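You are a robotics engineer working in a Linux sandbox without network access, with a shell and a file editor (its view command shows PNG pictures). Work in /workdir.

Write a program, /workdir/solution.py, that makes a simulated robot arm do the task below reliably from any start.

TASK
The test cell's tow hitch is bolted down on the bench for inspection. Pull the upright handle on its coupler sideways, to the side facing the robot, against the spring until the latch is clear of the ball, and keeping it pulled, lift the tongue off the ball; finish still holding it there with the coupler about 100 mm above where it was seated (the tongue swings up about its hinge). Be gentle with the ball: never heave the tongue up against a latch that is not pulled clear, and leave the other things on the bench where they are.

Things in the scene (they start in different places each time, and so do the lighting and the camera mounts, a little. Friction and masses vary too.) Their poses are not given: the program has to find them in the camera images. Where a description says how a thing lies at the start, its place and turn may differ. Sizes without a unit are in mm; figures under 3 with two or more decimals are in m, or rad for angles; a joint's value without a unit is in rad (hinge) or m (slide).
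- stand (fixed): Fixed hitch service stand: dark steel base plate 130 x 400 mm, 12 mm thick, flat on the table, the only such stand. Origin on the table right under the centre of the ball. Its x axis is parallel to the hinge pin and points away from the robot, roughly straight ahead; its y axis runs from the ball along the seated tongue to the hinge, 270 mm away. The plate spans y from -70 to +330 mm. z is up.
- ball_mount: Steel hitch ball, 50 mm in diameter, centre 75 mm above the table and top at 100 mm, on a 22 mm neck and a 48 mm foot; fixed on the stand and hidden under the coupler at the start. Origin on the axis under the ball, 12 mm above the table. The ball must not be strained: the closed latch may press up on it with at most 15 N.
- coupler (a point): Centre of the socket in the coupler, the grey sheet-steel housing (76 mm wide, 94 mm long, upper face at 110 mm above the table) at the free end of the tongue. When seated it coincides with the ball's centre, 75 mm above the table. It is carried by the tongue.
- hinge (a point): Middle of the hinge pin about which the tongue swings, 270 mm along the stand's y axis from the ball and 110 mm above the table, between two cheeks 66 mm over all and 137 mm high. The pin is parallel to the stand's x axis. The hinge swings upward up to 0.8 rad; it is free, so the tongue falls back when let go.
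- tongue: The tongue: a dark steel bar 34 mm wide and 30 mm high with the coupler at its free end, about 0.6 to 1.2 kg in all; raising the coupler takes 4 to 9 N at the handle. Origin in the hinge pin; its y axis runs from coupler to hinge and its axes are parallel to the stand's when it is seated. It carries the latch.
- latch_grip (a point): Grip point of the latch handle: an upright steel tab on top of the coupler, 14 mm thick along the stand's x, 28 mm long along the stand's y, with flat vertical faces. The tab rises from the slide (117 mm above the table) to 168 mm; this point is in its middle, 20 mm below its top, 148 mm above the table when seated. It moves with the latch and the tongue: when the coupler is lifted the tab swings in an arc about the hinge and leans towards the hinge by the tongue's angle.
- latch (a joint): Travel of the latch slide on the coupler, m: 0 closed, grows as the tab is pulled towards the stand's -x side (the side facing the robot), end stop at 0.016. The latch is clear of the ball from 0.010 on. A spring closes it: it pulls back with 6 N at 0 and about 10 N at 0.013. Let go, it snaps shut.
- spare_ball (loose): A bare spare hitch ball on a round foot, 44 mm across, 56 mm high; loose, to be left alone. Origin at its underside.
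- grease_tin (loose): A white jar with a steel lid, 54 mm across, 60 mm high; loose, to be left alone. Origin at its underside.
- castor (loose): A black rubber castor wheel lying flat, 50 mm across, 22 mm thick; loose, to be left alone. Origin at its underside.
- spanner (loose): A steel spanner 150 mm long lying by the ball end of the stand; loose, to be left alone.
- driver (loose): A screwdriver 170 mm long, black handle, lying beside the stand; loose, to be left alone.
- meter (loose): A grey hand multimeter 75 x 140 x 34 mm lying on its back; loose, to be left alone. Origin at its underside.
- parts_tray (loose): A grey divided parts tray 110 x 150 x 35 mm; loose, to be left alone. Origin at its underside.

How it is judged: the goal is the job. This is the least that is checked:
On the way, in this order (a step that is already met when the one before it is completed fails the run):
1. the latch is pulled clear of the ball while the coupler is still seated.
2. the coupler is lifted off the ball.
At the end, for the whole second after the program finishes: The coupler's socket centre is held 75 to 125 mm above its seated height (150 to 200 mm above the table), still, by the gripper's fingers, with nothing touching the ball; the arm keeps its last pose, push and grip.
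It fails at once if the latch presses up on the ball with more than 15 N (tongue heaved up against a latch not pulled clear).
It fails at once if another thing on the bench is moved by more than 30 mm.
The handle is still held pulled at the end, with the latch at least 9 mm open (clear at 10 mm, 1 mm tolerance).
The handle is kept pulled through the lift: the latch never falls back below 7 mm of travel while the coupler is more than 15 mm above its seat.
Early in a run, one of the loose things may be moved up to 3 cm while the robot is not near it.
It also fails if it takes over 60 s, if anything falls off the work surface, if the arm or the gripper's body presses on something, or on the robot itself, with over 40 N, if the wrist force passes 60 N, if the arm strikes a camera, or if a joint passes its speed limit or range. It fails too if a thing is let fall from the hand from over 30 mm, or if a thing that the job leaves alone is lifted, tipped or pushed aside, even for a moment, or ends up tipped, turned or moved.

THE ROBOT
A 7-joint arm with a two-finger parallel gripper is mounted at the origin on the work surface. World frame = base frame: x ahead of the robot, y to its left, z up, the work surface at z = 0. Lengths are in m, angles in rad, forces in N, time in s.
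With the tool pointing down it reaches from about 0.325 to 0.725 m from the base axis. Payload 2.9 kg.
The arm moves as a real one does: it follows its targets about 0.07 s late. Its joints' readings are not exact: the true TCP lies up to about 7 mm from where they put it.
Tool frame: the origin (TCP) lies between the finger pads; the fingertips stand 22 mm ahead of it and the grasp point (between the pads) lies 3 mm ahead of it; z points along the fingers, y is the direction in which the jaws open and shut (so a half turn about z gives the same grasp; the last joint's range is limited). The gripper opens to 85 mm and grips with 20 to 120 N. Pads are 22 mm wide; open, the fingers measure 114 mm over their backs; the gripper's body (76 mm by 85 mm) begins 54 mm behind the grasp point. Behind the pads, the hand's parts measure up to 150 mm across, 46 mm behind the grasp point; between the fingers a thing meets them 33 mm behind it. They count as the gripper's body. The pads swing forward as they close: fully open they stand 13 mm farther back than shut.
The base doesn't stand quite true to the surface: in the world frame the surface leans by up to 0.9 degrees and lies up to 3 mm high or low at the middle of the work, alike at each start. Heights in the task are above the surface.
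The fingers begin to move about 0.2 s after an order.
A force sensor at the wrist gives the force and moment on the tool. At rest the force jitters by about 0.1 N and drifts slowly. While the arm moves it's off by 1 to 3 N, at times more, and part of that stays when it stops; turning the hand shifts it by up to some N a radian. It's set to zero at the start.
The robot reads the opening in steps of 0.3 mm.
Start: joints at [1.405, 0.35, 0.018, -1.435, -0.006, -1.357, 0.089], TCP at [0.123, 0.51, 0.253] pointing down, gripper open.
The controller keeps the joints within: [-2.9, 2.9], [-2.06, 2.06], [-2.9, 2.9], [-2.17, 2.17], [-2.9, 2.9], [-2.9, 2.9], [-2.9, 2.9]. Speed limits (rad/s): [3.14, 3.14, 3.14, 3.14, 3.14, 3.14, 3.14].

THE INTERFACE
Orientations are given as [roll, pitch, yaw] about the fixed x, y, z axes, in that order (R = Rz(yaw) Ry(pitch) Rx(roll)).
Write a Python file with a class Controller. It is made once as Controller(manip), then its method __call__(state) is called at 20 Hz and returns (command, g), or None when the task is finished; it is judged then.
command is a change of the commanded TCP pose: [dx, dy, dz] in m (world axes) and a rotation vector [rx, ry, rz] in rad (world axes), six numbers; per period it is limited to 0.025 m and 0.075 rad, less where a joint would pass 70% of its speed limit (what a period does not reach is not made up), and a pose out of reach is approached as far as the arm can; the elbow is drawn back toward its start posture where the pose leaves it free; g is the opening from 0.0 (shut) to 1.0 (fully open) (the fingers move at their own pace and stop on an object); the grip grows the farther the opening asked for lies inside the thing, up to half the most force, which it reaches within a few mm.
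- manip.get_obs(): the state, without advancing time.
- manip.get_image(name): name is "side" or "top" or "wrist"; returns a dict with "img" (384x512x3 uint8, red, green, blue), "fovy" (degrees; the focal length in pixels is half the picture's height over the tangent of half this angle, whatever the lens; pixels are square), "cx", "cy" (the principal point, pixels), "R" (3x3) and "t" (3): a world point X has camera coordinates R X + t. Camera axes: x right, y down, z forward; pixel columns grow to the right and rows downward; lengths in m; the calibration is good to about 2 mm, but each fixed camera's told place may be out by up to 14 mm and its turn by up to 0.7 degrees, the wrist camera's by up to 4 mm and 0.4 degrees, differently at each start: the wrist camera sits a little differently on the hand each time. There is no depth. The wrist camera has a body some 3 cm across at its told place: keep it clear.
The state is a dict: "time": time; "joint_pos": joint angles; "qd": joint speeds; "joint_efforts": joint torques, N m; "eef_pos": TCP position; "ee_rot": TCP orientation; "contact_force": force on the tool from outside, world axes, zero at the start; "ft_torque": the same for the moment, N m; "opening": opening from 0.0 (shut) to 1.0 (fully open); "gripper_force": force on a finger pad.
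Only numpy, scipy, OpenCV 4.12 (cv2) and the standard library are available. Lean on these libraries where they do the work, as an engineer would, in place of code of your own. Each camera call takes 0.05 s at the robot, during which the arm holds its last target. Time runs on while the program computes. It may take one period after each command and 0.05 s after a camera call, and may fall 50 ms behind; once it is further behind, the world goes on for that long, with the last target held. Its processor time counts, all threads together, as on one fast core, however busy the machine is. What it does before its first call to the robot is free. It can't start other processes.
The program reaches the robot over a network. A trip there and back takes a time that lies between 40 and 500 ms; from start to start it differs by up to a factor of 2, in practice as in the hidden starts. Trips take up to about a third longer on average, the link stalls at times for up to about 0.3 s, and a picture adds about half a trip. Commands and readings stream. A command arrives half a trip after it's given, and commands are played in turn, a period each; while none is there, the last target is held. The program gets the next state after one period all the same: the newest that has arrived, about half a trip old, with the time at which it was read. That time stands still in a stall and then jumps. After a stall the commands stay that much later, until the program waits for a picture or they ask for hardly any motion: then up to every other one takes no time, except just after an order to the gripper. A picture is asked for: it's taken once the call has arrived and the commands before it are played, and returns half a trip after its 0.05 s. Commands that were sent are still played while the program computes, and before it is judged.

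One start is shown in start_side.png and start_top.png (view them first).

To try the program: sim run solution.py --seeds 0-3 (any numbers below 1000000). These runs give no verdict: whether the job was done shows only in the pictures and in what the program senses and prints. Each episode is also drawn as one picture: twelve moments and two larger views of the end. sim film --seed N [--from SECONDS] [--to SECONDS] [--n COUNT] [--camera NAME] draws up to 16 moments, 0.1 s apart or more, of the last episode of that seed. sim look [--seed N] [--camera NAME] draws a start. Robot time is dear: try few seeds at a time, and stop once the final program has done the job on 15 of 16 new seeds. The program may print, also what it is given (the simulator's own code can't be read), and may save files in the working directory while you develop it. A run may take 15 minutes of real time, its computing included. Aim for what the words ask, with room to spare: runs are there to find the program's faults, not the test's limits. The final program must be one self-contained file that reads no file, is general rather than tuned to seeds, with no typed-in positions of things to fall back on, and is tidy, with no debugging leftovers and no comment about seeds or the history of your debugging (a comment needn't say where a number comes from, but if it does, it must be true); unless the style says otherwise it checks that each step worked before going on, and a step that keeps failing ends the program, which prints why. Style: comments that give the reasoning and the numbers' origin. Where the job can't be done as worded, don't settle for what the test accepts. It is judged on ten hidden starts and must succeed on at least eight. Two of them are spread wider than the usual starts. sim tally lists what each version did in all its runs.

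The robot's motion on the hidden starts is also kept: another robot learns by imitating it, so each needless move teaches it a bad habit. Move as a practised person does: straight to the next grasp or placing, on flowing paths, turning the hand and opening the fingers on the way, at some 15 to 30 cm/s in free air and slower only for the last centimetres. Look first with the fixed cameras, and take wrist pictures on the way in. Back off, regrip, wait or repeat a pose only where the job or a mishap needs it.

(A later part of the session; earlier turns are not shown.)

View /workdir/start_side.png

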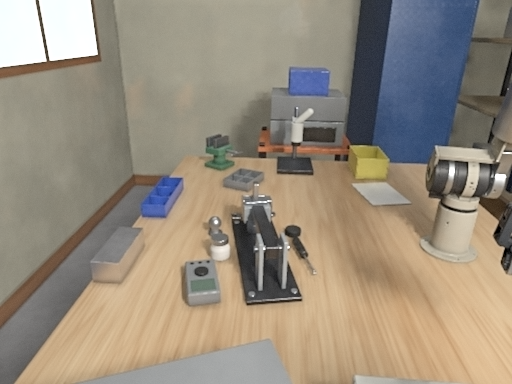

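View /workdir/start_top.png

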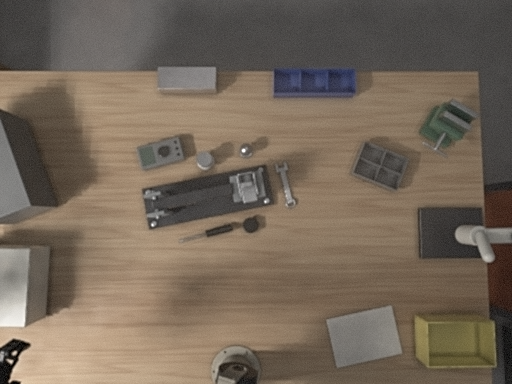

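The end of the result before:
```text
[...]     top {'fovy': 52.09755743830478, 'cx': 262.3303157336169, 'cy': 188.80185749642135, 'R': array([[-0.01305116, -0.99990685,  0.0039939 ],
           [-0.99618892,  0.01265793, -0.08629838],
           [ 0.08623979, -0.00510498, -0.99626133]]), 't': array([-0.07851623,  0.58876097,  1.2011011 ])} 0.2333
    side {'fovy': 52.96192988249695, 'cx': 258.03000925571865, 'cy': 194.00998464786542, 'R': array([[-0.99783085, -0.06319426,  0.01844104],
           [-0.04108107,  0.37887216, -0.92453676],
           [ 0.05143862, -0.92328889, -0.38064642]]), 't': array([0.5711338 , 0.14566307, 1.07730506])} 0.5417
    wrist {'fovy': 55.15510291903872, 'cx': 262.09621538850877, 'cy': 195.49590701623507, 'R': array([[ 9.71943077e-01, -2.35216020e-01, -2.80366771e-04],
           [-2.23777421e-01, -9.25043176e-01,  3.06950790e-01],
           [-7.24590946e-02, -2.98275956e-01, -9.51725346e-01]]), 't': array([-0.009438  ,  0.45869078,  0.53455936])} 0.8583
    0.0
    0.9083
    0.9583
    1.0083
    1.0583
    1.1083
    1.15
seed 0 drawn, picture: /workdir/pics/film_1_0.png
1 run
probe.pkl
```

```bash
cd /workdir; cat > dev/survey.py <<'E'
import numpy as np, pickle, time, cv2
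from scipy.spatial.transform import Rotation as Rot
def K(c):
    f=192/np.tan(np.radians(c['fovy'])/2); return np.array([[f,0,c['cx']],[0,f,c['cy']],[0,0,1]])
def find(c):
    res=0.004; x0,y0=0.2,-0.5; nx,ny=175,275
    M=np.array([[res,0,x0],[0,res,y0],[0,0,0.012]])
    H=K(c)@(c['R']@M+np.outer(c['t'],[0,0,1]))
    im=cv2.warpPerspective(c['img'],H,(nx,ny),flags=cv2.INTER_LINEAR|cv2.WARP_INVERSE_MAP).astype(np.float32)
    w=(im[...,0]-im[...,2]); w=np.clip(1-w/np.median(w),0,1)
    best=(-9,)
    g=np.arange(-60,61)*res; X,Y=np.meshgrid(g,g)
    for a in np.radians(np.arange(-60,61,2)):
        u=np.abs(X*np.cos(a)+Y*np.sin(a)); v=np.abs(-X*np.sin(a)+Y*np.cos(a))
        i=(u<.065)&(v<.2); o=(u<.08)&(v<.215)&~i
        r=cv2.filter2D(w,-1,(i/i.sum()-o/o.sum()).astype(np.float32))
        _,s,_,l=cv2.minMaxLoc(r)
        if s>best[0]: best=(s,a,l)
    s,a,l=best
    return np.array([x0+l[0]*res+.13*np.sin(a),y0+l[1]*res-.13*np.cos(a),0]),a,s
class Controller:
    def __init__(s,m): s.m=m; s.g=s.run(); s.d=[]
    def __call__(s,st):
        s.st=st; return next(s.g,None)
    def go(s,p,R,T,g):
        n=int(T*20); dp=p-s.p; dr=(R*s.R.inv()).as_rotvec(); u=np.linspace(0,1,n+1); u=np.diff(u*u*(3-2*u))
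        for k in u: yield np.r_[dp*k,dr*k],g
        s.p=p;s.R=R
        for k in range(8): yield np.zeros(6),g
    def snap(s,n):
        c=s.m.get_image(n); c['name']=n; c['st']=s.m.get_obs(); c['cmd']=s.p; s.d.append(c); return c
    def run(s):
        s.p=s.st['eef_pos']; s.R=Rot.from_euler('xyz',s.st['ee_rot'])
        o,a,sc=find(s.snap('top')); print(o,a,sc); s.snap('side'); s.snap('wrist')
        S=Rot.from_euler('z',a); R=Rot.from_euler('xyz',[np.pi,0,a+np.pi/2])
        for q,T,g in (([0,.1,.27],3,1),([0,.03,.25],.8,.5),([0,0,.215],.8,.5),([-.06,0,.215],.8,.5),([.06,0,.215],.8,.2)):
            yield from s.go(o+S.apply(q),R,T,g)
            c=s.snap('wrist'); print(s.p,c['st']['eef_pos'],c['st']['contact_force'],c['st']['joint_pos'])
        s.snap('side');s.snap('top')
        pickle.dump((o,a,s.d),open('/workdir/data/survey_%d.pkl'%(o[0]*1e4),'wb'))
E
sim run dev/survey.py --seeds 0-1; ls data; python3 -c "
import cv2,numpy as np,pickle,glob
for i,f in enumerate(sorted(glob.glob('data/survey*'))):
  o,a,d=pickle.load(open(f,'rb'))
  im=[c['img'][...,::-1] for c in d[3:9]]
  cv2.imwrite(f'm{i}.png',np.vstack([np.hstack(im[i*3:i*3+3]) for i in range(2)]))"
```

View /workdir/m0.png

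View /workdir/m1.png

```text
seed 0: ran (12.85 s, 0.18 s of it while the program computed)
  peaks (forces smoothed over 0.04 s; joint_speed as a share of its limit): {'wrist_N': 1.76, 'joint_speed': 0.31}
  printed:
    [ 0.608 -0.09   0.   ] 0.0 0.7065609693527222
    [0.608 0.01  0.27 ] [0.6094748  0.01215174 0.27440605] [-0.43909585  0.05796994  0.51870456] [ 0.12593157  0.5691105  -0.07079878 -1.05821889  0.04894748 -1.51465013
     -1.50952776]
    [ 0.608 -0.06   0.25 ] [ 0.60839021 -0.05801608  0.25493453] [-0.21452463  0.15031065  0.61119103] [-0.0180088   0.56746433 -0.01793845 -1.10617355  0.02074953 -1.46814043
     -1.60797101]
    [ 0.608 -0.09   0.215] [ 0.60839358 -0.08802222  0.21887862] [0.06285868 0.29967237 0.46536208] [-0.08657107  0.58516071  0.01628252 -1.16951655  0.00211097 -1.38911277
     -1.6460248 ]
    [ 0.548 -0.09   0.215] [ 0.54835381 -0.08724639  0.22045093] [-0.2182186   0.10810401  0.75666959] [-0.08254889  0.44302484 -0.00227324 -1.3876828   0.01244    -1.31101293
     -1.66160225]
    [ 0.668 -0.09   0.215] [ 0.668397   -0.08805542  0.22054348] [-0.29501279  0.1705292   0.78375026] [-0.12376884  0.72686023  0.11530745 -0.92096703 -0.06535456 -1.49586266
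     -1.60477264]
seed 1: ran (13.09 s, 0.18 s of it while the program computed)
  peaks (forces smoothed over 0.04 s; joint_speed as a share of its limit): {'wrist_N': 1.98, 'joint_speed': 0.39}
  printed:
    [ 0.56869508 -0.06377488  0.        ] 0.5934119456780721 0.6498502492904663
    [0.51277579 0.01912887 0.27      ] [0.51426193 0.02136823 0.27434734] [0.78724605 0.91658857 0.64846092] [ 0.24524904  0.35883553 -0.17215204 -1.38003046  0.07102346 -1.41401767
     -2.09399593]
    [ 0.55191929 -0.03890376  0.25      ] [ 0.5544664  -0.03682715  0.25470194] [0.33244484 0.96787746 0.75305199] [ 0.07037119  0.4467049  -0.09415615 -1.29929812  0.05065824 -1.40109064
     -2.18968924]
    [ 0.56869508 -0.06377488  0.215     ] [ 0.56901946 -0.06184144  0.21870229] [0.81567618 0.67450645 0.85622207] [-0.01030827  0.49734588 -0.03967236 -1.31348926  0.02903911 -1.33993198
     -2.21798582]
    [ 0.51895282 -0.09732646  0.215     ] [ 0.51927728 -0.0947818   0.22027805] [0.67700005 0.89845267 0.65282188] [-0.07005414  0.39290036 -0.0464296  -1.46443209  0.03086579 -1.29125382
     -2.28632763]
    [ 0.61843733 -0.03022331  0.215     ] [ 0.61879179 -0.02909673  0.22050908] [0.80342264 1.02084198 0.63809301] [-0.01594833  0.58982428  0.06181825 -1.15488365 -0.02452228 -1.40214497
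     -2.1244706 ]
seed 0 drawn, picture: /workdir/pics/film_3_0.png
seed 1 drawn, picture: /workdir/pics/film_3_1.png
2 run
probe.pkl
survey_5686.pkl
survey_6080.pkl
```

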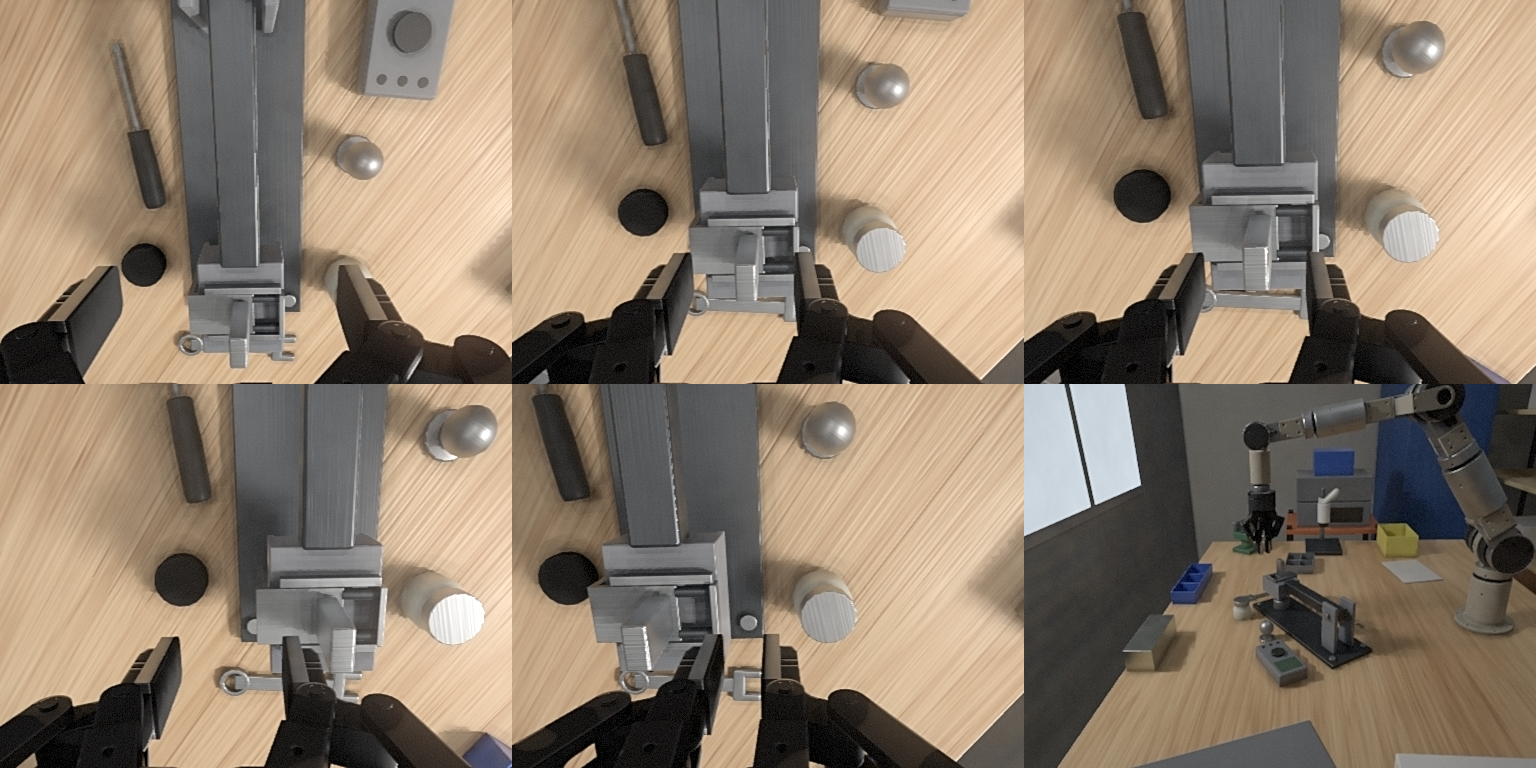

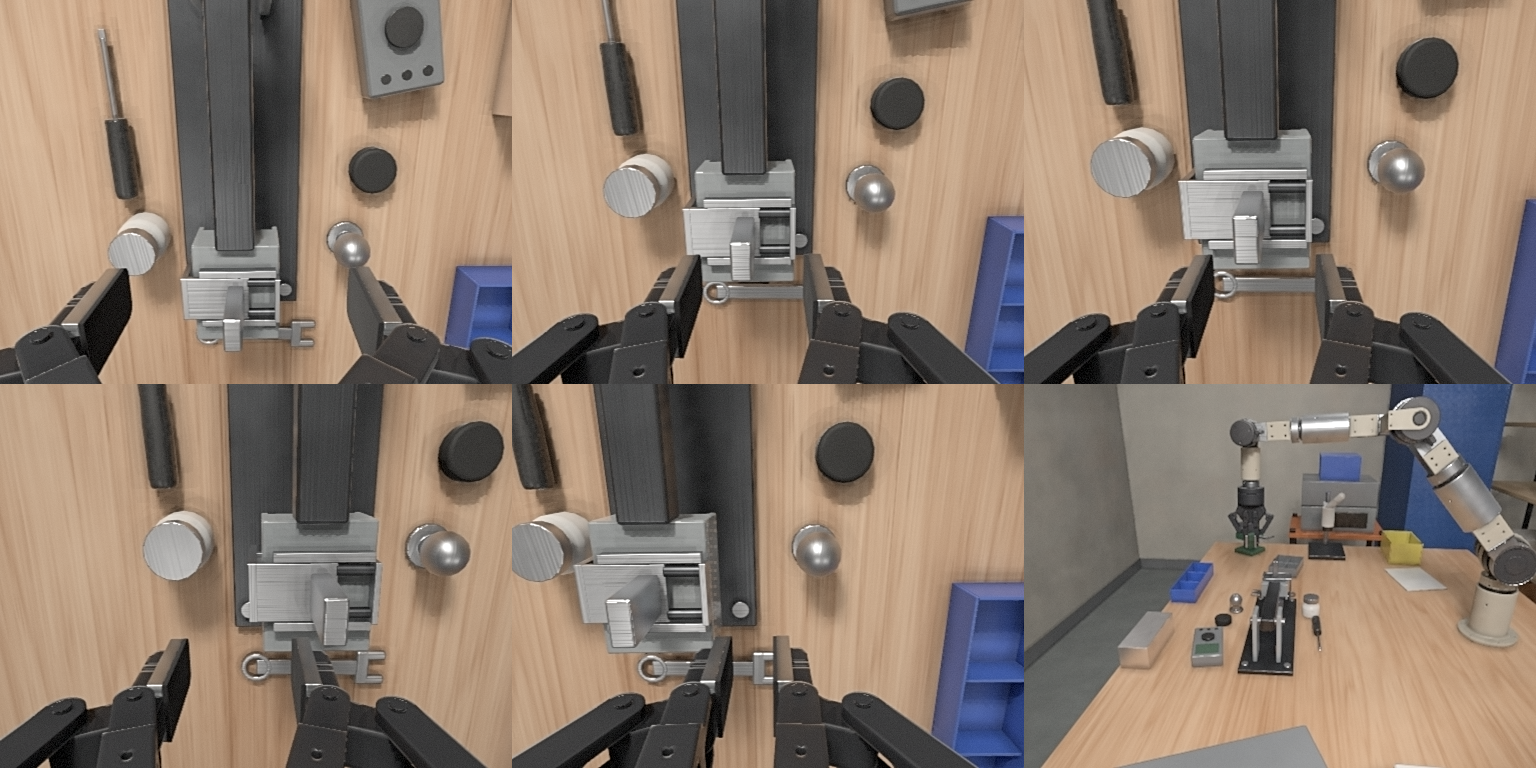

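```bash
cd /workdir; python3 -c "
import cv2,numpy as np,pickle,glob
rows=[]
for i,f in enumerate(sorted(glob.glob('data/survey*'))):
  o,a,d=pickle.load(open(f,'rb'))
  rows.append(np.hstack([cv2.resize(d[k]['img'][110:330,x:x+200,::-1],None,fx=3.3,fy=3.3,interpolation=cv2.INTER_CUBIC) for k,x in ((5,140),(6,210),(7,50))]))
  from scipy.spatial.transform import Rotation as Rot
  for c in d[2:8]:
    R=Rot.from_euler('xyz',c['st']['ee_rot']).as_matrix()
    print(c['fovy'],c['cx'],c['cy'],(R.T@(-c['R'].T@c['t']-c['st']['eef_pos'])).round(4), np.degrees(Rot.from_matrix(c['R']@R).as_rotvec()).round(2),c['st']['opening'],np.degrees(c['st']['ee_rot']).round(2))
cv2.imwrite('m.png',np.vstack(rows))"
```

View /workdir/m.png

```text
55.15510291903872 262.09621538850877 195.49590701623507 [ 0.0762  0.0094 -0.1207] [ 13.56  13.55 -89.22] 1.0005737704918034 [-179.98    0.6    76.36]
55.15510291903872 262.09621538850877 195.49590701623507 [ 0.0764  0.0092 -0.1208] [ 13.55  13.51 -89.2 ] 1.0005737704918034 [-179.98   -0.67  124.12]
55.15510291903872 262.09621538850877 195.49590701623507 [ 0.0762  0.0093 -0.1205] [ 13.52  13.55 -89.21] 0.49868852459016394 [179.86  -0.55 124.13]
55.15510291903872 262.09621538850877 195.49590701623507 [ 0.0761  0.0093 -0.121 ] [ 13.59  13.54 -89.23] 0.49868852459016394 [-179.92   -0.73  124.1 ]
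55.15510291903872 262.09621538850877 195.49590701623507 [ 0.0758  0.0091 -0.1207] [ 13.54  13.6  -89.24] 0.49868852459016394 [179.84  -0.76 124.03]
55.15510291903872 262.09621538850877 195.49590701623507 [ 0.0748  0.0085 -0.1209] [ 13.59  13.62 -89.37] 0.20139344262295084 [179.9   -0.63 124.  ]
55.15510291903872 262.09621538850877 195.49590701623507 [ 0.0762  0.0094 -0.1207] [ 13.56  13.55 -89.22] 1.0005737704918034 [-179.98    0.61   76.36]
55.15510291903872 262.09621538850877 195.49590701623507 [ 0.0762  0.0091 -0.1209] [ 13.56  13.53 -89.2 ] 1.0005737704918034 [179.99  -0.62  90.13]
55.15510291903872 262.09621538850877 195.49590701623507 [ 0.0765  0.0093 -0.1211] [ 13.58  13.51 -89.19] 0.49868852459016394 [179.98  -0.63  90.11]
55.15510291903872 262.09621538850877 195.49590701623507 [ 0.0761  0.0094 -0.1209] [ 13.57  13.53 -89.22] 0.49868852459016394 [-179.93   -0.64   90.11]
55.15510291903872 262.09621538850877 195.49590701623507 [ 0.0753  0.0094 -0.1206] [ 13.58  13.61 -89.28] 0.49868852459016394 [179.95  -0.63  90.17]
55.15510291903872 262.09621538850877 195.49590701623507 [ 0.0763  0.0093 -0.1211] [ 13.59  13.49 -89.23] 0.20139344262295084 [179.9   -0.65  90.08]
```

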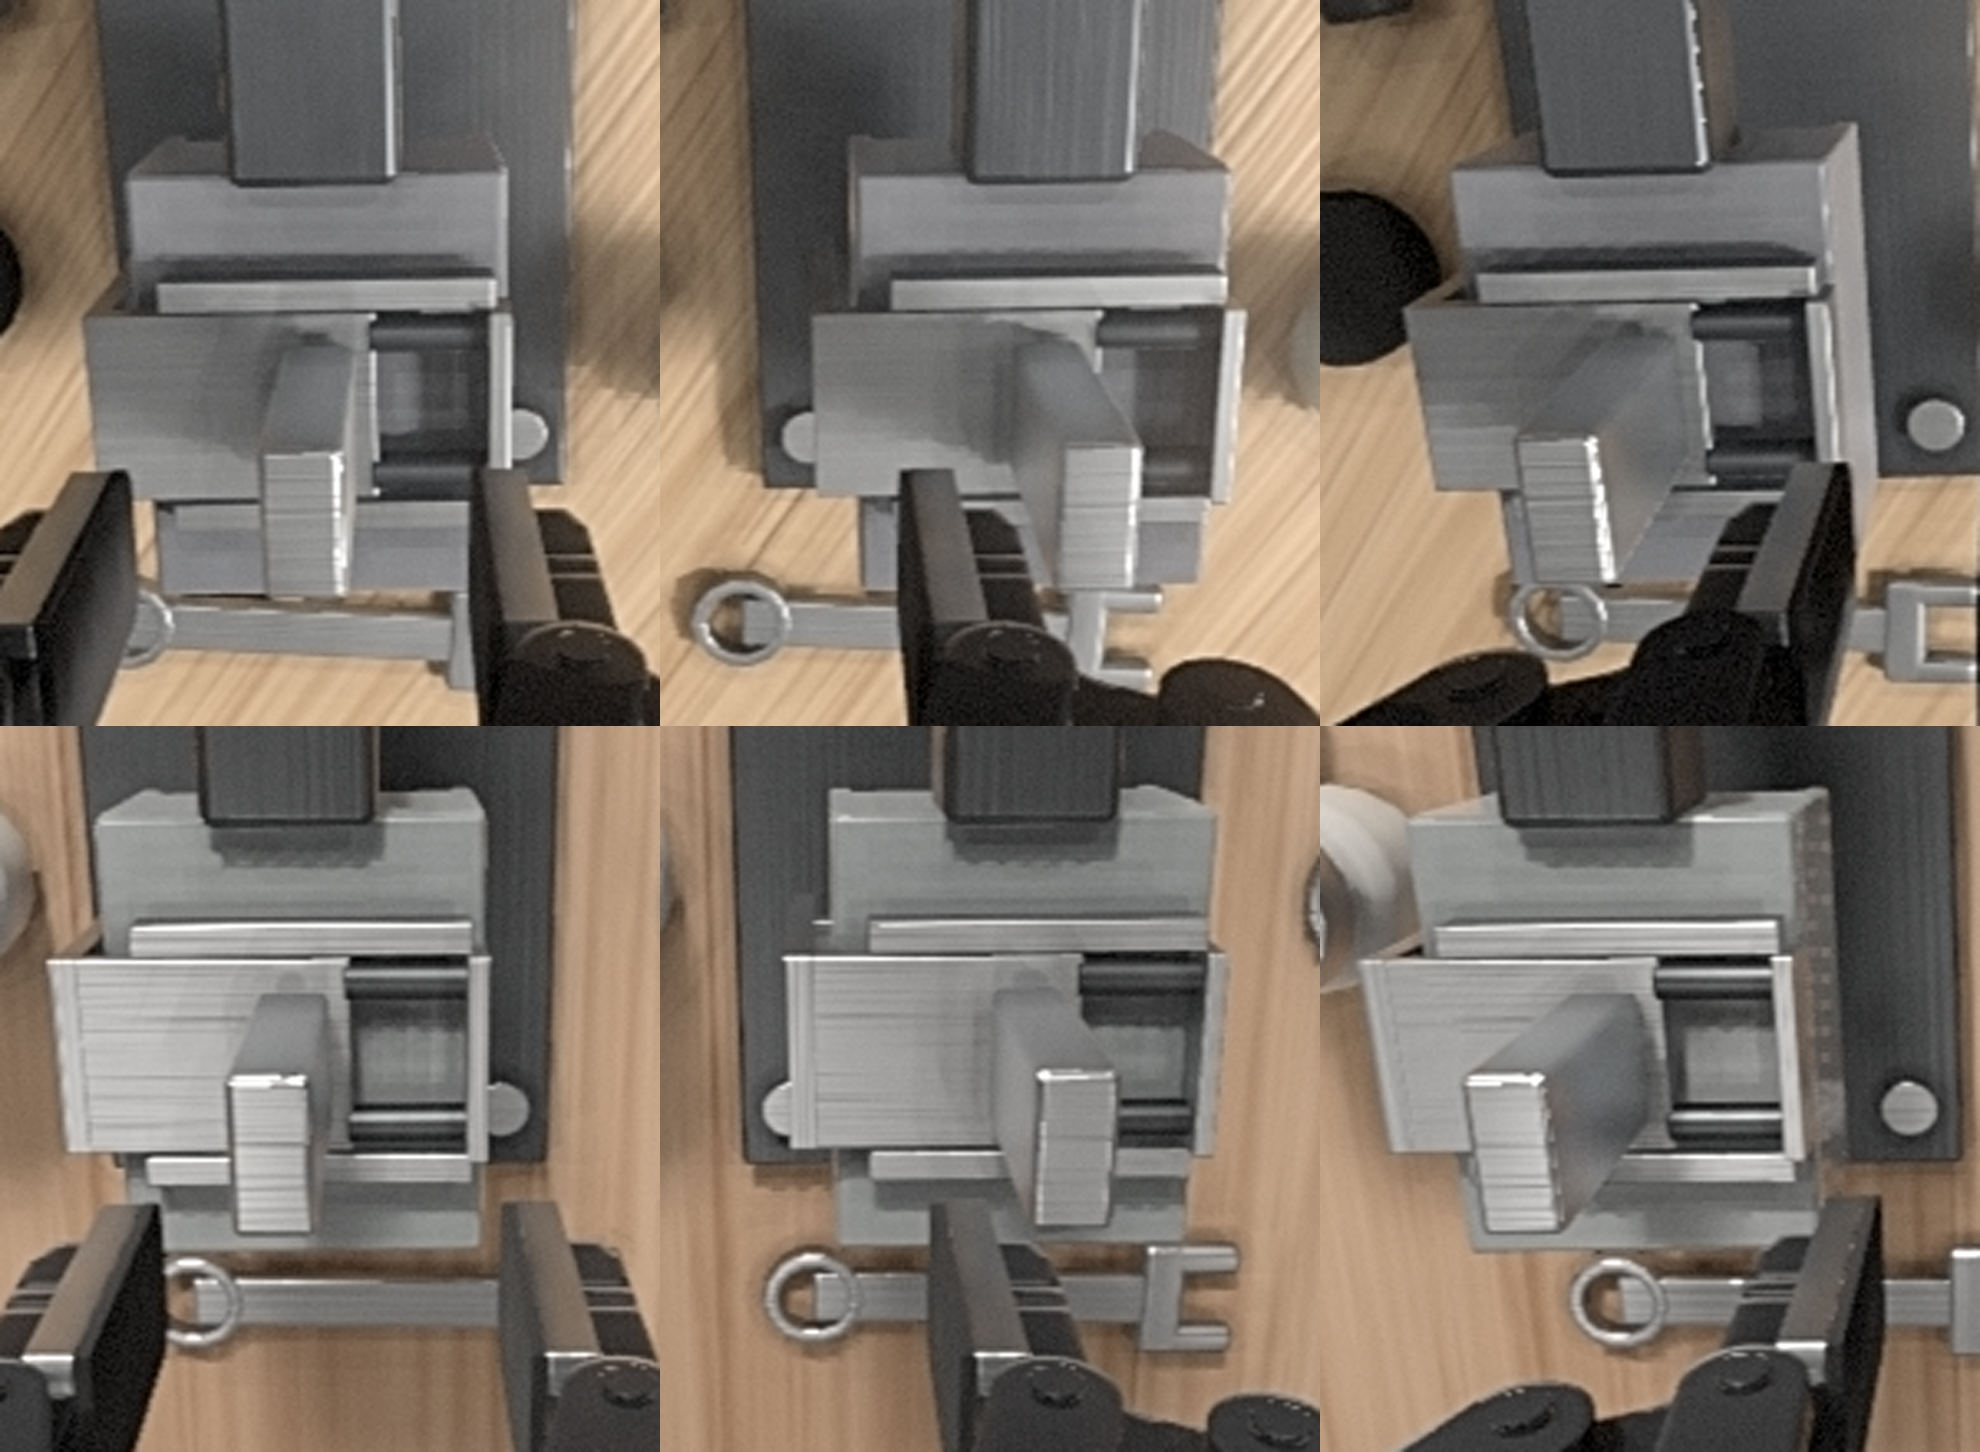

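```bash
cd /workdir; cat > dev/tri.py <<'E'
import cv2,numpy as np,pickle,glob
from scipy.optimize import least_squares
from scipy.spatial.transform import Rotation as Rot
o,a,d=pickle.load(open('data/survey_6080.pkl','rb'))
def K(c):
    f=192/np.tan(np.radians(c['fovy'])/2); return np.array([[f,0,c['cx']],[0,f,c['cy']],[0,0,1]])
# zoomed clicks (3 views)
P={'tabTL':[(229,1075),(1038,1070),(1466,1073)],'tabTR':[(307,1075),(1115,1070),(1546,1072)],'tabBL':[(236,1234),(1036,1225),(1484,1232)],
'slideTL':[(49,959),(783,955),(1359,959)],'slideBL':[(69,1151),(790,1148),(1393,1150)],'endTR':[(489,957),(1227,954),(1791,957)],
'tongL':[(202,824),(947,823),(1502,824)],'tongR':[(376,824),(1119,823),(1675,823)],'houTL':[(97,822),(834,821),(1411,821)],'houTR':[(486,822),(1216,821),(1792,820)],
'railL':[(131,923),(871,920),(1437,924)],'railR':[(471,923),(1207,920),(1777,922)],'slideTR':[(347,959),(1079,955),(1654,958)],
'houBL':[None,(837,1245),(1474,1250)],'houBR':[(478,1246),(1184,1242),None],'plateR':[(545,1162),None,(1959,1159)],'tabbase':[(261,996),(996,990),(1578,994)]}
for n,v in P.items():
    def r(X):
        e=[]
        for j,(k,x0) in enumerate(((5,140),(6,210),(7,50))):
            if v[j] is None: continue
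            c=d[k];p=K(c)@(c['R']@X+c['t']);e+=list(p[:2]/p[2]-[(v[j][0]-660*j+.5)/3.3-.5+x0,(v[j][1]-726+.5)/3.3-.5+110])
        return e
    s=least_squares(r,o+[0,0,.1]);print(n,((s.x-o)*1e3).round(1),np.abs(s.fun).max().round(2))
E
python3 dev/tri.py; for s in $(seq 1 11); do sim look --seed $s --camera wrist >/dev/null; done; ls pics; python3 -c "
import cv2,numpy as np
im=[cv2.imread(f'pics/look_{i}.png') for i in (5,18,19,20)]
cv2.imwrite('m.png',np.vstack([cv2.resize(i[250:384,20:450],None,fx=3.5,fy=3.5,interpolation=cv2.INTER_CUBIC) for i in im]))"
```

View /workdir/m.png

```text
tabTL [-17.9  12.3 160.9] 0.52
tabTR [ -5.5  12.1 160.2] 0.42
tabBL [-17.3 -14.  163.4] 1.25
slideTL [-60.   18.1 110.4] 0.55
slideBL [-59.  -22.4 111. ] 0.33
endTR [ 25.8  19.7 114.7] 0.49
tongL [-28.7  44.5 110.8] 0.2
tongR [  4.2  44.6 110.4] 0.31
houTL [-50.3  43.7 102.3] 0.33
houTR [ 25.2  44.  102.6] 0.77
railL [-43.   25.6 112.2] 0.57
railR [ 22.6  25.6 110.6] 0.27
slideTR [ -1.8  18.4 110.7] 0.66
houBL [-49.3 -49.2 102.9] 0.69
houBR [ 25.8 -46.9 104.7] 0.07
plateR [ 52.  -70.5   6.3] 0.11
tabbase [-18.1  10.8 110.1] 0.74
film_1_0.png
film_3_0.png
film_3_1.png
look_1.png
look_10.png
look_11.png
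look_12.png
look_13.png
look_14.png
look_15.png
look_16.png
look_17.png
look_18.png
look_19.png
look_2.png
look_20.png
look_21.png
look_22.png
look_23.png
look_24.png
look_25.png
look_26.png
look_27.png
look_28.png
look_3.png
look_4.png
look_5.png
look_6.png
look_7.png
look_8.png
look_9.png
```

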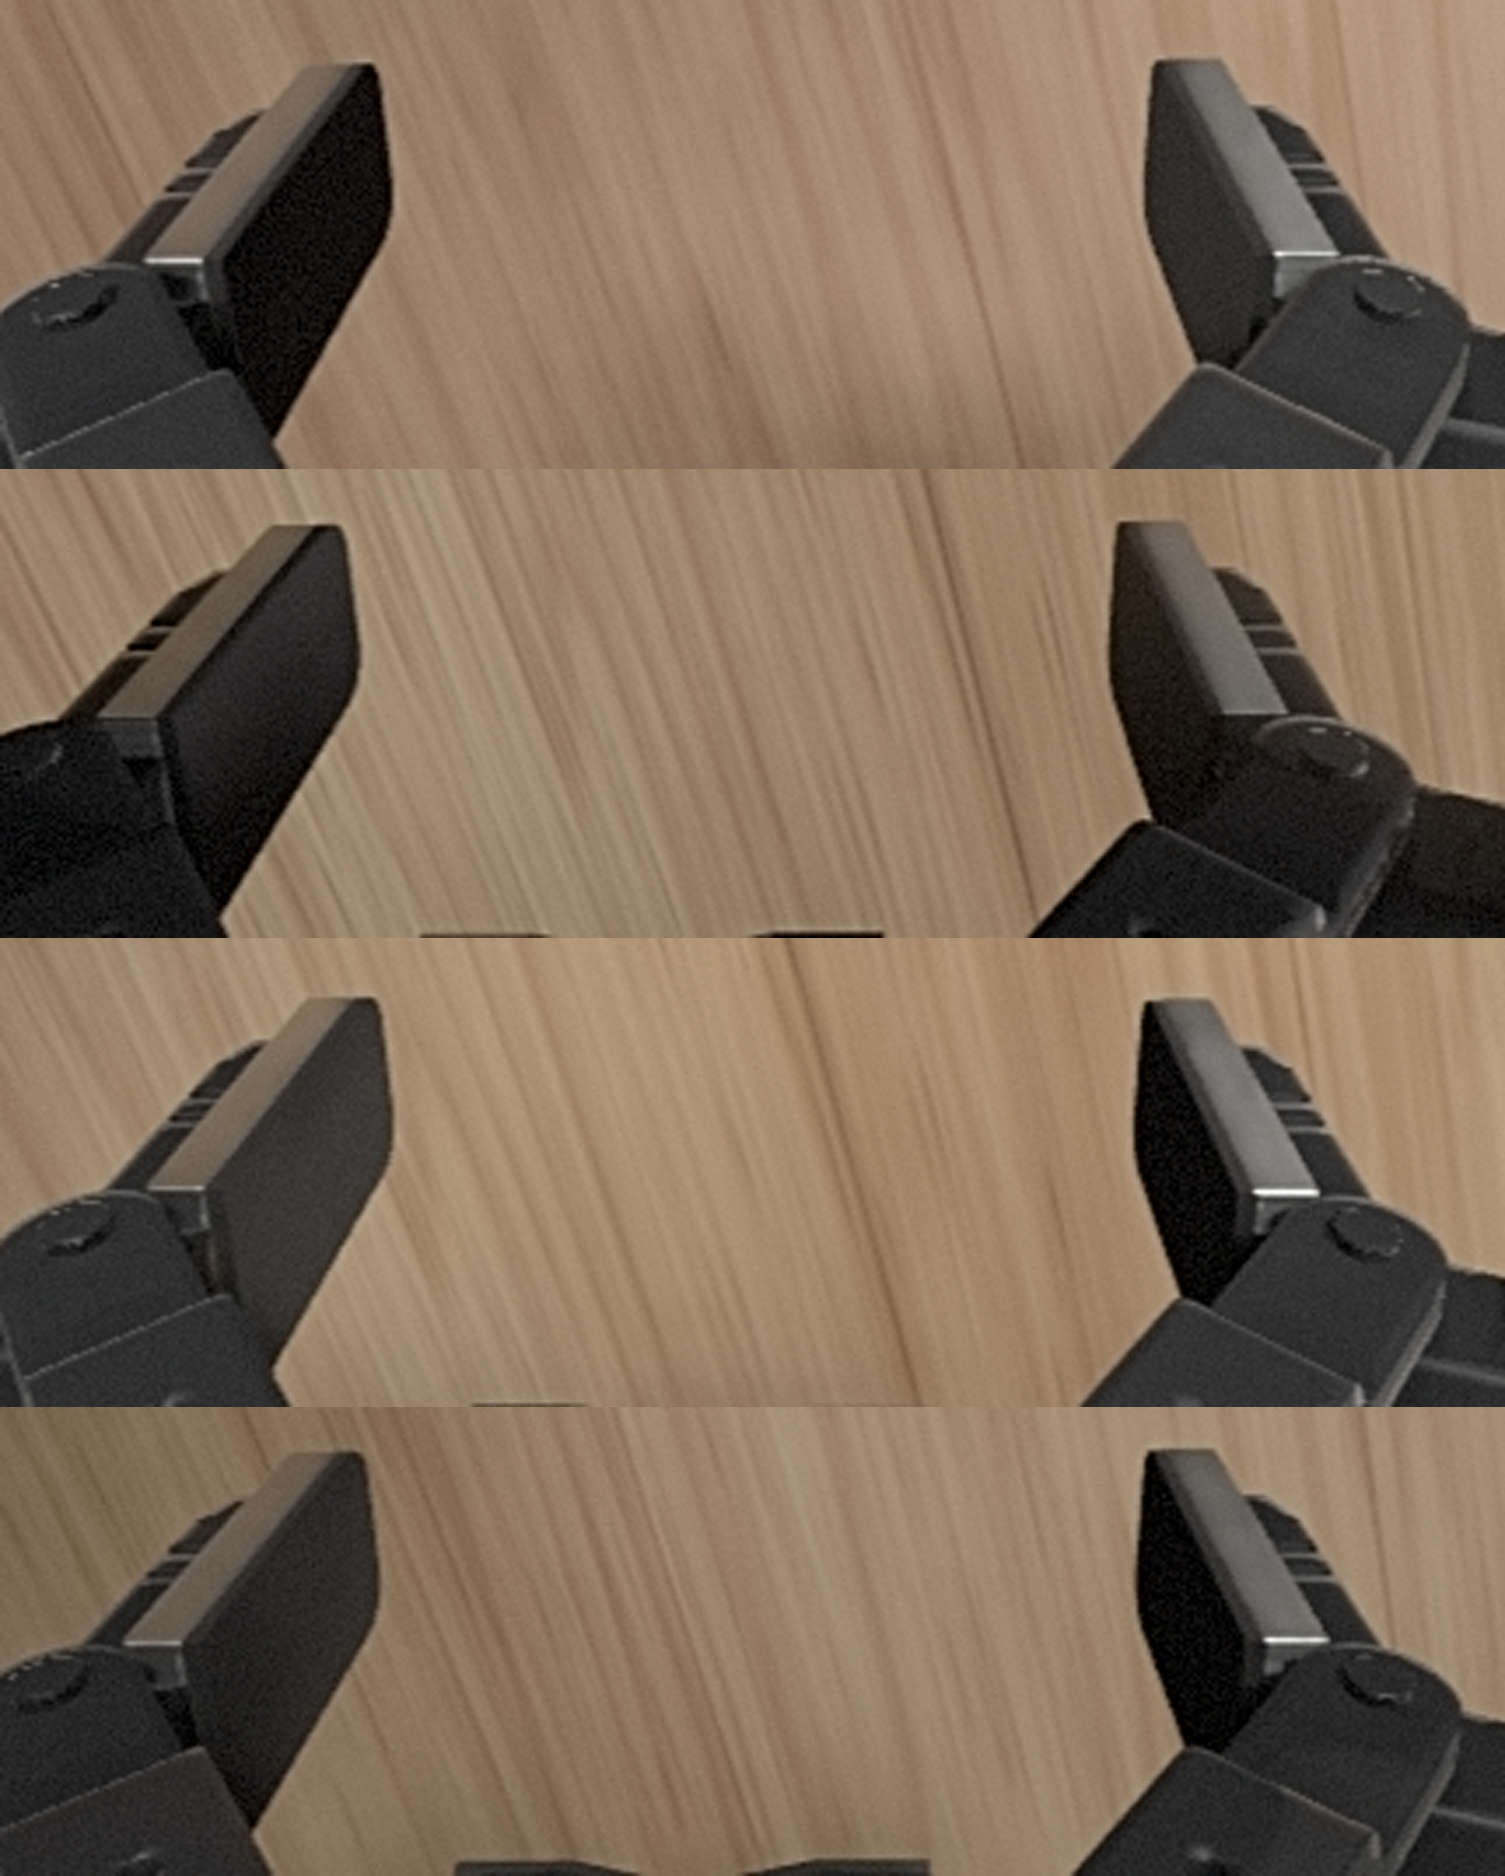

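```bash
cd /workdir; cat > dev/vision.py <<'E'
import cv2
import numpy as np
from scipy.optimize import least_squares
from scipy.spatial.transform import Rotation

cv2.setNumThreads(1)
MM = 1e-3

class Failure(Exception):
    """A step did not work; the message says why."""

PLATE_HALF = np.array([65, 200]) * MM
PLATE_MIDDLE = np.array([0, 130, 12]) * MM

STAND_EDGES = [
    ((-65, 45, 12), (-65, 190, 12), +1),
    ((65, 190, 12), (65, -65, 12), +1),
    ((-17, 50, 118), (-17, 130, 118), 0),
    ((17, 130, 118), (17, 50, 118), 0),
    ((14, 46.5, 118), (-14, 46.5, 118), +1),
    ((-36, 47, 110), (-22, 47, 110), 0),
    ((22, 47, 110), (36, 47, 110), 0),
    ((-38, 28, 110), (-38, 45, 110), 0),
    ((38, 45, 110), (38, 28, 110), 0),
    ((-38, -45, 110), (-38, -30, 110), 0),
    ((38, -30, 110), (38, -45, 110), 0),
    ((36, -47, 110), (14, -47, 110), 0),
    ((-14, -47, 110), (-36, -47, 110), 0),
    ((-48, -18, 117), (-48, 18, 117), 0),
    ((-46, 20, 117), (8, 20, 117), 0),
    ((-14, -20, 117), (-46, -20, 117), 0),
    ((-7, -12, 168), (-7, 12, 168), 0),
    ((7, 12, 168), (7, -12, 168), 0),
    ((-5, 14, 168), (5, 14, 168), 0),
    ((5, -14, 168), (-5, -14, 168), 0),
]
PAD_EDGES = [
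    ((8, 42.5, 9), (-8, 42.5, 9), 1),
    ((-11, 42.5, 5), (-11, 42.5, -20), 1),
    ((11, 48, 9), (11, 43.5, 9), 1),
    ((-8, -42.5, 9), (8, -42.5, 9), 1),
    ((-11, -42.5, -20), (-11, -42.5, 5), 1),
    ((11, -43.5, 9), (11, -48, 9), 1),
]
E
cat > dev/ov.py <<'E'
import sys; sys.path.insert(0,'dev')
from vision import *
import pickle
o,a,d=pickle.load(open('data/survey_6080.pkl','rb'))
def K(c):
    f=192/np.tan(np.radians(c['fovy'])/2); return np.array([[f,0,c['cx']],[0,f,c['cy']],[0,0,1]])
def draw(c,E,R,p,col,im):
    for A,B,_ in E:
        q=(np.array([A,B])*MM@R.T+p)@c['R'].T+c['t']; q=q@K(c).T; q=((q[:,:2]/q[:,2:]+.5)*3-.5).round().astype(int)
        cv2.line(im,tuple(q[0]),tuple(q[1]),col,1)
c=d[4]; im=cv2.resize(c['img'][...,::-1],None,fx=3,fy=3,interpolation=cv2.INTER_CUBIC)
draw(c,STAND_EDGES,np.eye(3),o+[-.012,-.002,-.007],(0,0,255),im)
c=d[3]; im2=cv2.resize(c['img'][...,::-1],None,fx=3,fy=3,interpolation=cv2.INTER_CUBIC)
draw(c,PAD_EDGES,Rotation.from_euler('xyz',c['st']['ee_rot']).as_matrix(),c['st']['eef_pos'],(0,255,0),im2)
cv2.imwrite('m.png',np.vstack([im,im2[700:]]))
E
python3 dev/ov.py
```

View /workdir/m.png

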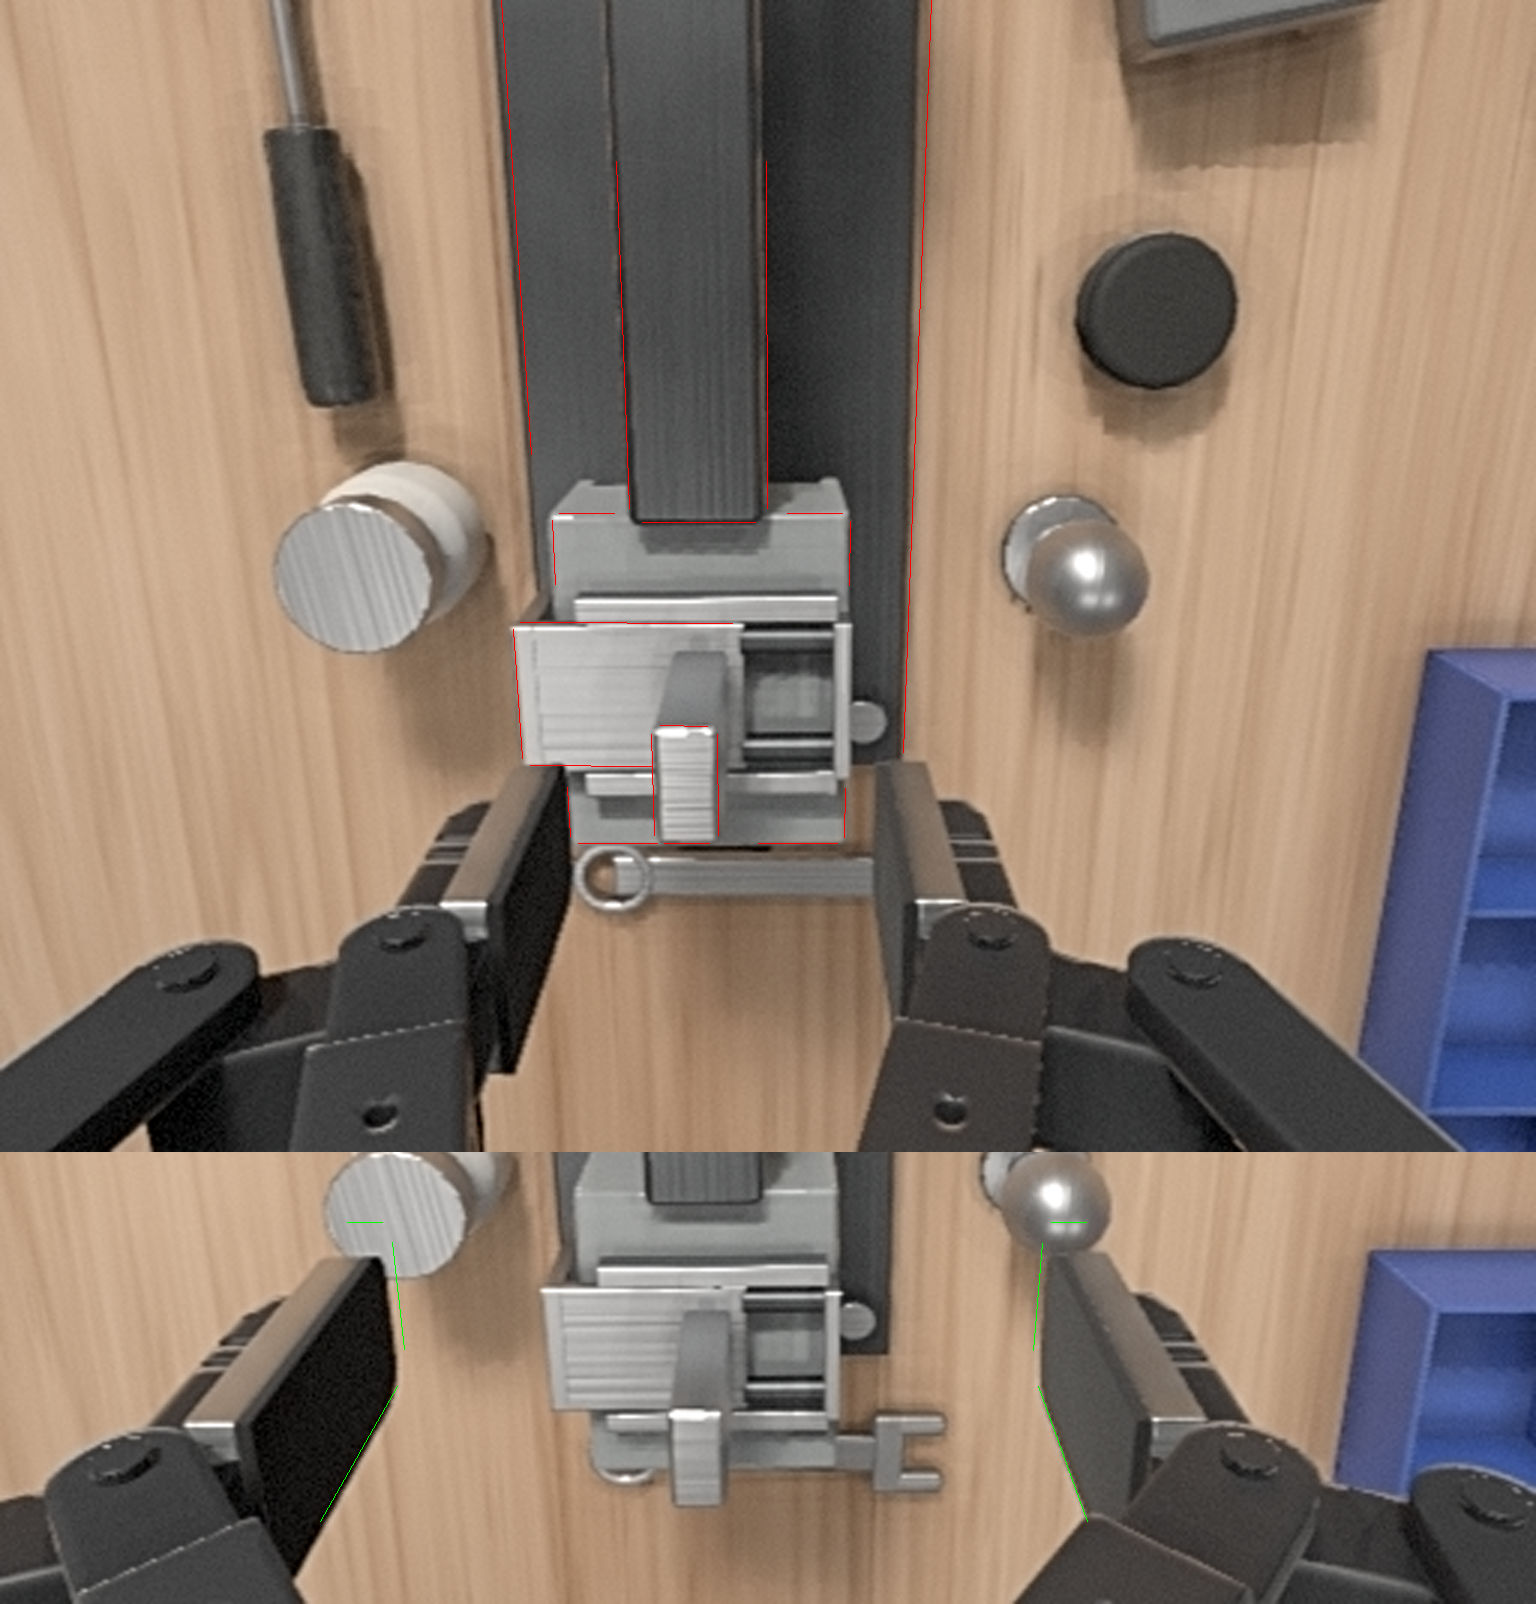

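```bash
cd /workdir; cat >> dev/vision.py <<'E'


class View:
    def __init__(self, shot):
        self.img, self.R, self.t = shot["img"], np.asarray(shot["R"]), np.asarray(shot["t"])
        f = self.img.shape[0] / 2 / np.tan(np.radians(shot["fovy"]) / 2)
        self.K = np.array([[f, 0, shot["cx"]], [0, f, shot["cy"]], [0, 0, 1]])
        red = cv2.GaussianBlur(self.img[..., 0].astype(np.float32), (0, 0), 0.7)
        self.gradient = np.dstack([cv2.Sobel(red, cv2.CV_32F, 1, 0, scale=1 / 8),
                                   cv2.Sobel(red, cv2.CV_32F, 0, 1, scale=1 / 8)])

    def project(self, points):
        q = (points @ self.R.T + self.t) @ self.K.T
        return q[..., :2] / q[..., 2:]


class EdgeModel:
    def __init__(self, edges, spacing):
        points, tangents, signed, self.edge = [], [], [], []
        for k, (a, b, sign) in enumerate(edges):
            a, b = np.array(a) * MM, np.array(b) * MM
            length = np.linalg.norm(b - a)
            n = int(np.clip(length / spacing, 4, 16))
            points += list(np.linspace(a, b, n))
            tangents += [(b - a) / length] * n
            signed += [bool(sign)] * n
            self.edge += [k] * n
        self.points, self.tangents, self.signed = np.array(points), np.array(tangents), np.array(signed)
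        self.edge = np.array(self.edge)

    def pixels(self, view, rot, pos):
        world = rot.apply(self.points) + pos
        px = view.project(world)
        along = view.project(world + MM * rot.apply(self.tangents)) - px
        along /= np.linalg.norm(along, axis=1, keepdims=True)
        return px, np.c_[along[:, 1], -along[:, 0]]

    def strength(self, view, px, normals, offsets):
        at = (px[:, None] + normals[:, None] * offsets[:, None]).astype(np.float32)
        g = np.einsum("nkc,nc->nk", cv2.remap(view.gradient, at, None, cv2.INTER_LINEAR), normals)
        return np.where(self.signed[:, None], np.maximum(g, 0), np.abs(g))

    def search(self, view, rot, pos, shifts):
        """Best of the world shifts."""
        px, normals = self.pixels(view, rot, pos)
        world = rot.apply(self.points) + pos
        h, w = view.img.shape[:2]
        at = np.rint(view.project((world[None] + shifts[:, None]))).astype(int)
        g = view.gradient_wide[np.clip(at[..., 1], 0, h - 1), np.clip(at[..., 0], 0, w - 1)]
        return g

    def fit(self, view, rot, pos, sigma, reaches):
        sigma = np.array(sigma)
        pose = lambda v: (rot * Rotation.from_rotvec(v[3:] * sigma[3:]), pos + rot.apply(v[:3] * sigma[:3]))
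        v = np.zeros(6)
        for reach in reaches:
            px, normals = self.pixels(view, *pose(v))
            offsets = np.arange(-reach, reach + 0.01, 0.25)
            s = self.strength(view, px, normals, offsets)
            peak = (s[:, 1:-1] >= s[:, :-2]) & (s[:, 1:-1] > s[:, 2:]) & (s[:, 1:-1] > 3)
            offsets = offsets[1:-1]
            rating = peak * np.sqrt(s[:, 1:-1]) * np.exp(-(offsets / reach) ** 2)
            found, off = peak.any(axis=1), offsets[rating.argmax(axis=1)]
            target = px + normals * off[:, None]

            def misses(v):
                r, p = pose(v)
                return np.sum((view.project(r.apply(self.points) + p) - target) * normals, axis=1)

            v = least_squares(lambda v: np.r_[misses(v)[found], 0.7 * v], v, loss="soft_l1", f_scale=0.5, max_nfev=6).x
        self.miss = np.where(found, misses(v), np.nan)
        return *pose(v), np.mean(found & (np.abs(misses(v)) < 1))
E
cat > dev/pad.py <<'E'
import sys; sys.path.insert(0,'dev')
from vision import *
import pickle
np.set_printoptions(precision=2,suppress=True,linewidth=200)
o,a,d=pickle.load(open('data/survey_6080.pkl','rb'))
c=dict(d[2]); rot=Rotation.from_euler('xyz',c['st']['ee_rot']); pos=c['st']['eef_pos']
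for tip,hx,hy in ((9,11,42.5),(7,11,42.5),(5.5,11,42.5)):
  E=[((8,hy,tip),(-7,hy,tip),1),((-hx,hy,tip-4),(-hx,hy,tip-25),1),((hx,hy+5.5,tip),(hx,hy+1,tip),1)]
  E+=[((B[0],-B[1],B[2]),(A[0],-A[1],A[2]),1) for A,B,_ in E]
  m=EdgeModel(E,2*MM); D=[];M=[]
  for i in [5]+list(range(18,29)):
    c['img']=cv2.imread(f'pics/look_{i}.png')[...,::-1]; v=View(c)
    r,p,q=m.fit(v,rot,pos,[3*MM]*3+[.004]*3,(24,12,4,2))
    D.append(rot.inv().apply(p-pos)*1e3);M.append([np.nanmedian(m.miss[m.edge==k]) for k in range(6)])
    if tip==9: print(D[-1],q,np.array(M[-1]),np.degrees((rot.inv()*r).as_rotvec()))
  print(tip,np.mean(D,0),np.std(D,0),np.nanmean(M,0))
E
python3 dev/pad.py
```

```text
[-7.44 -5.64  0.01] 0.2619047619047619 [ nan 0.08  nan  nan 0.04  nan] [-0.1   0.03  0.  ]
[ 8.83  3.85 -7.44] 0.21428571428571427 [ 0.03 -0.15   nan -0.52  0.03   nan] [ 0.05 -0.01 -0.07]
[2.75 7.65 6.68] 0.2857142857142857 [ 0.09 -0.09   nan  0.16   nan   nan] [-0.03  0.02 -0.01]
[-1.53  5.03 -2.79] 0.14285714285714285 [ 0.14 -0.63   nan -0.26  0.14   nan] [ 0.09 -0.01 -0.03]
[ 4.42  5.06 -9.83] 0.11904761904761904 [ 0.74 -0.34   nan -0.61  0.74   nan] [ 0.16 -0.01 -0.25]
[ 3.15 -0.93  7.28] 0.23809523809523808 [ 0.17  0.02   nan -0.02   nan   nan] [-0.01  0.01  0.01]
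[-11.91   1.19   4.89] 0.19047619047619047 [-0.03  0.09   nan  0.12   nan   nan] [-0.04  0.02 -0.  ]
[14.25  1.64  0.06] 0.3333333333333333 [ 0.33 -0.04   nan -0.56  0.58   nan] [ 0.23 -0.01 -0.3 ]
[ 12.45   3.58 -10.07] 0.21428571428571427 [ 0.05 -0.     nan -0.08   nan   nan] [-0.02  0.02 -0.03]
[-8.67  0.06  4.47] 0.19047619047619047 [-0.06 -0.08   nan  0.14   nan   nan] [-0.21  0.03  0.06]
[7.21 2.34 7.13] 0.30952380952380953 [ 0.12 -0.07   nan  0.14   nan   nan] [ 0.01  0.   -0.01]
[-12.62   2.56  -0.31] 0.11904761904761904 [-0.55  0.09   nan  0.52 -0.24   nan] [-0.07  0.    0.11]
9 [0.91 2.2  0.01] [8.89 3.26 6.15] [ 0.09 -0.09   nan -0.09  0.21   nan]
7 [1.55 2.03 0.74] [4.85 2.77 5.48] [-0.05  0.1    nan  0.06 -0.2    nan]
5.5 [ 0.96  2.2  -1.05] [5.32 2.73 5.33] [ 0.08 -0.11 -0.05 -0.04  0.17   nan]
/workdir/dev/pad.py:14: RuntimeWarning: All-NaN slice encountered
  D.append(rot.inv().apply(p-pos)*1e3);M.append([np.nanmedian(m.miss[m.edge==k]) for k in range(6)])
/workdir/dev/pad.py:16: RuntimeWarning: Mean of empty slice
  print(tip,np.mean(D,0),np.std(D,0),np.nanmean(M,0))
```

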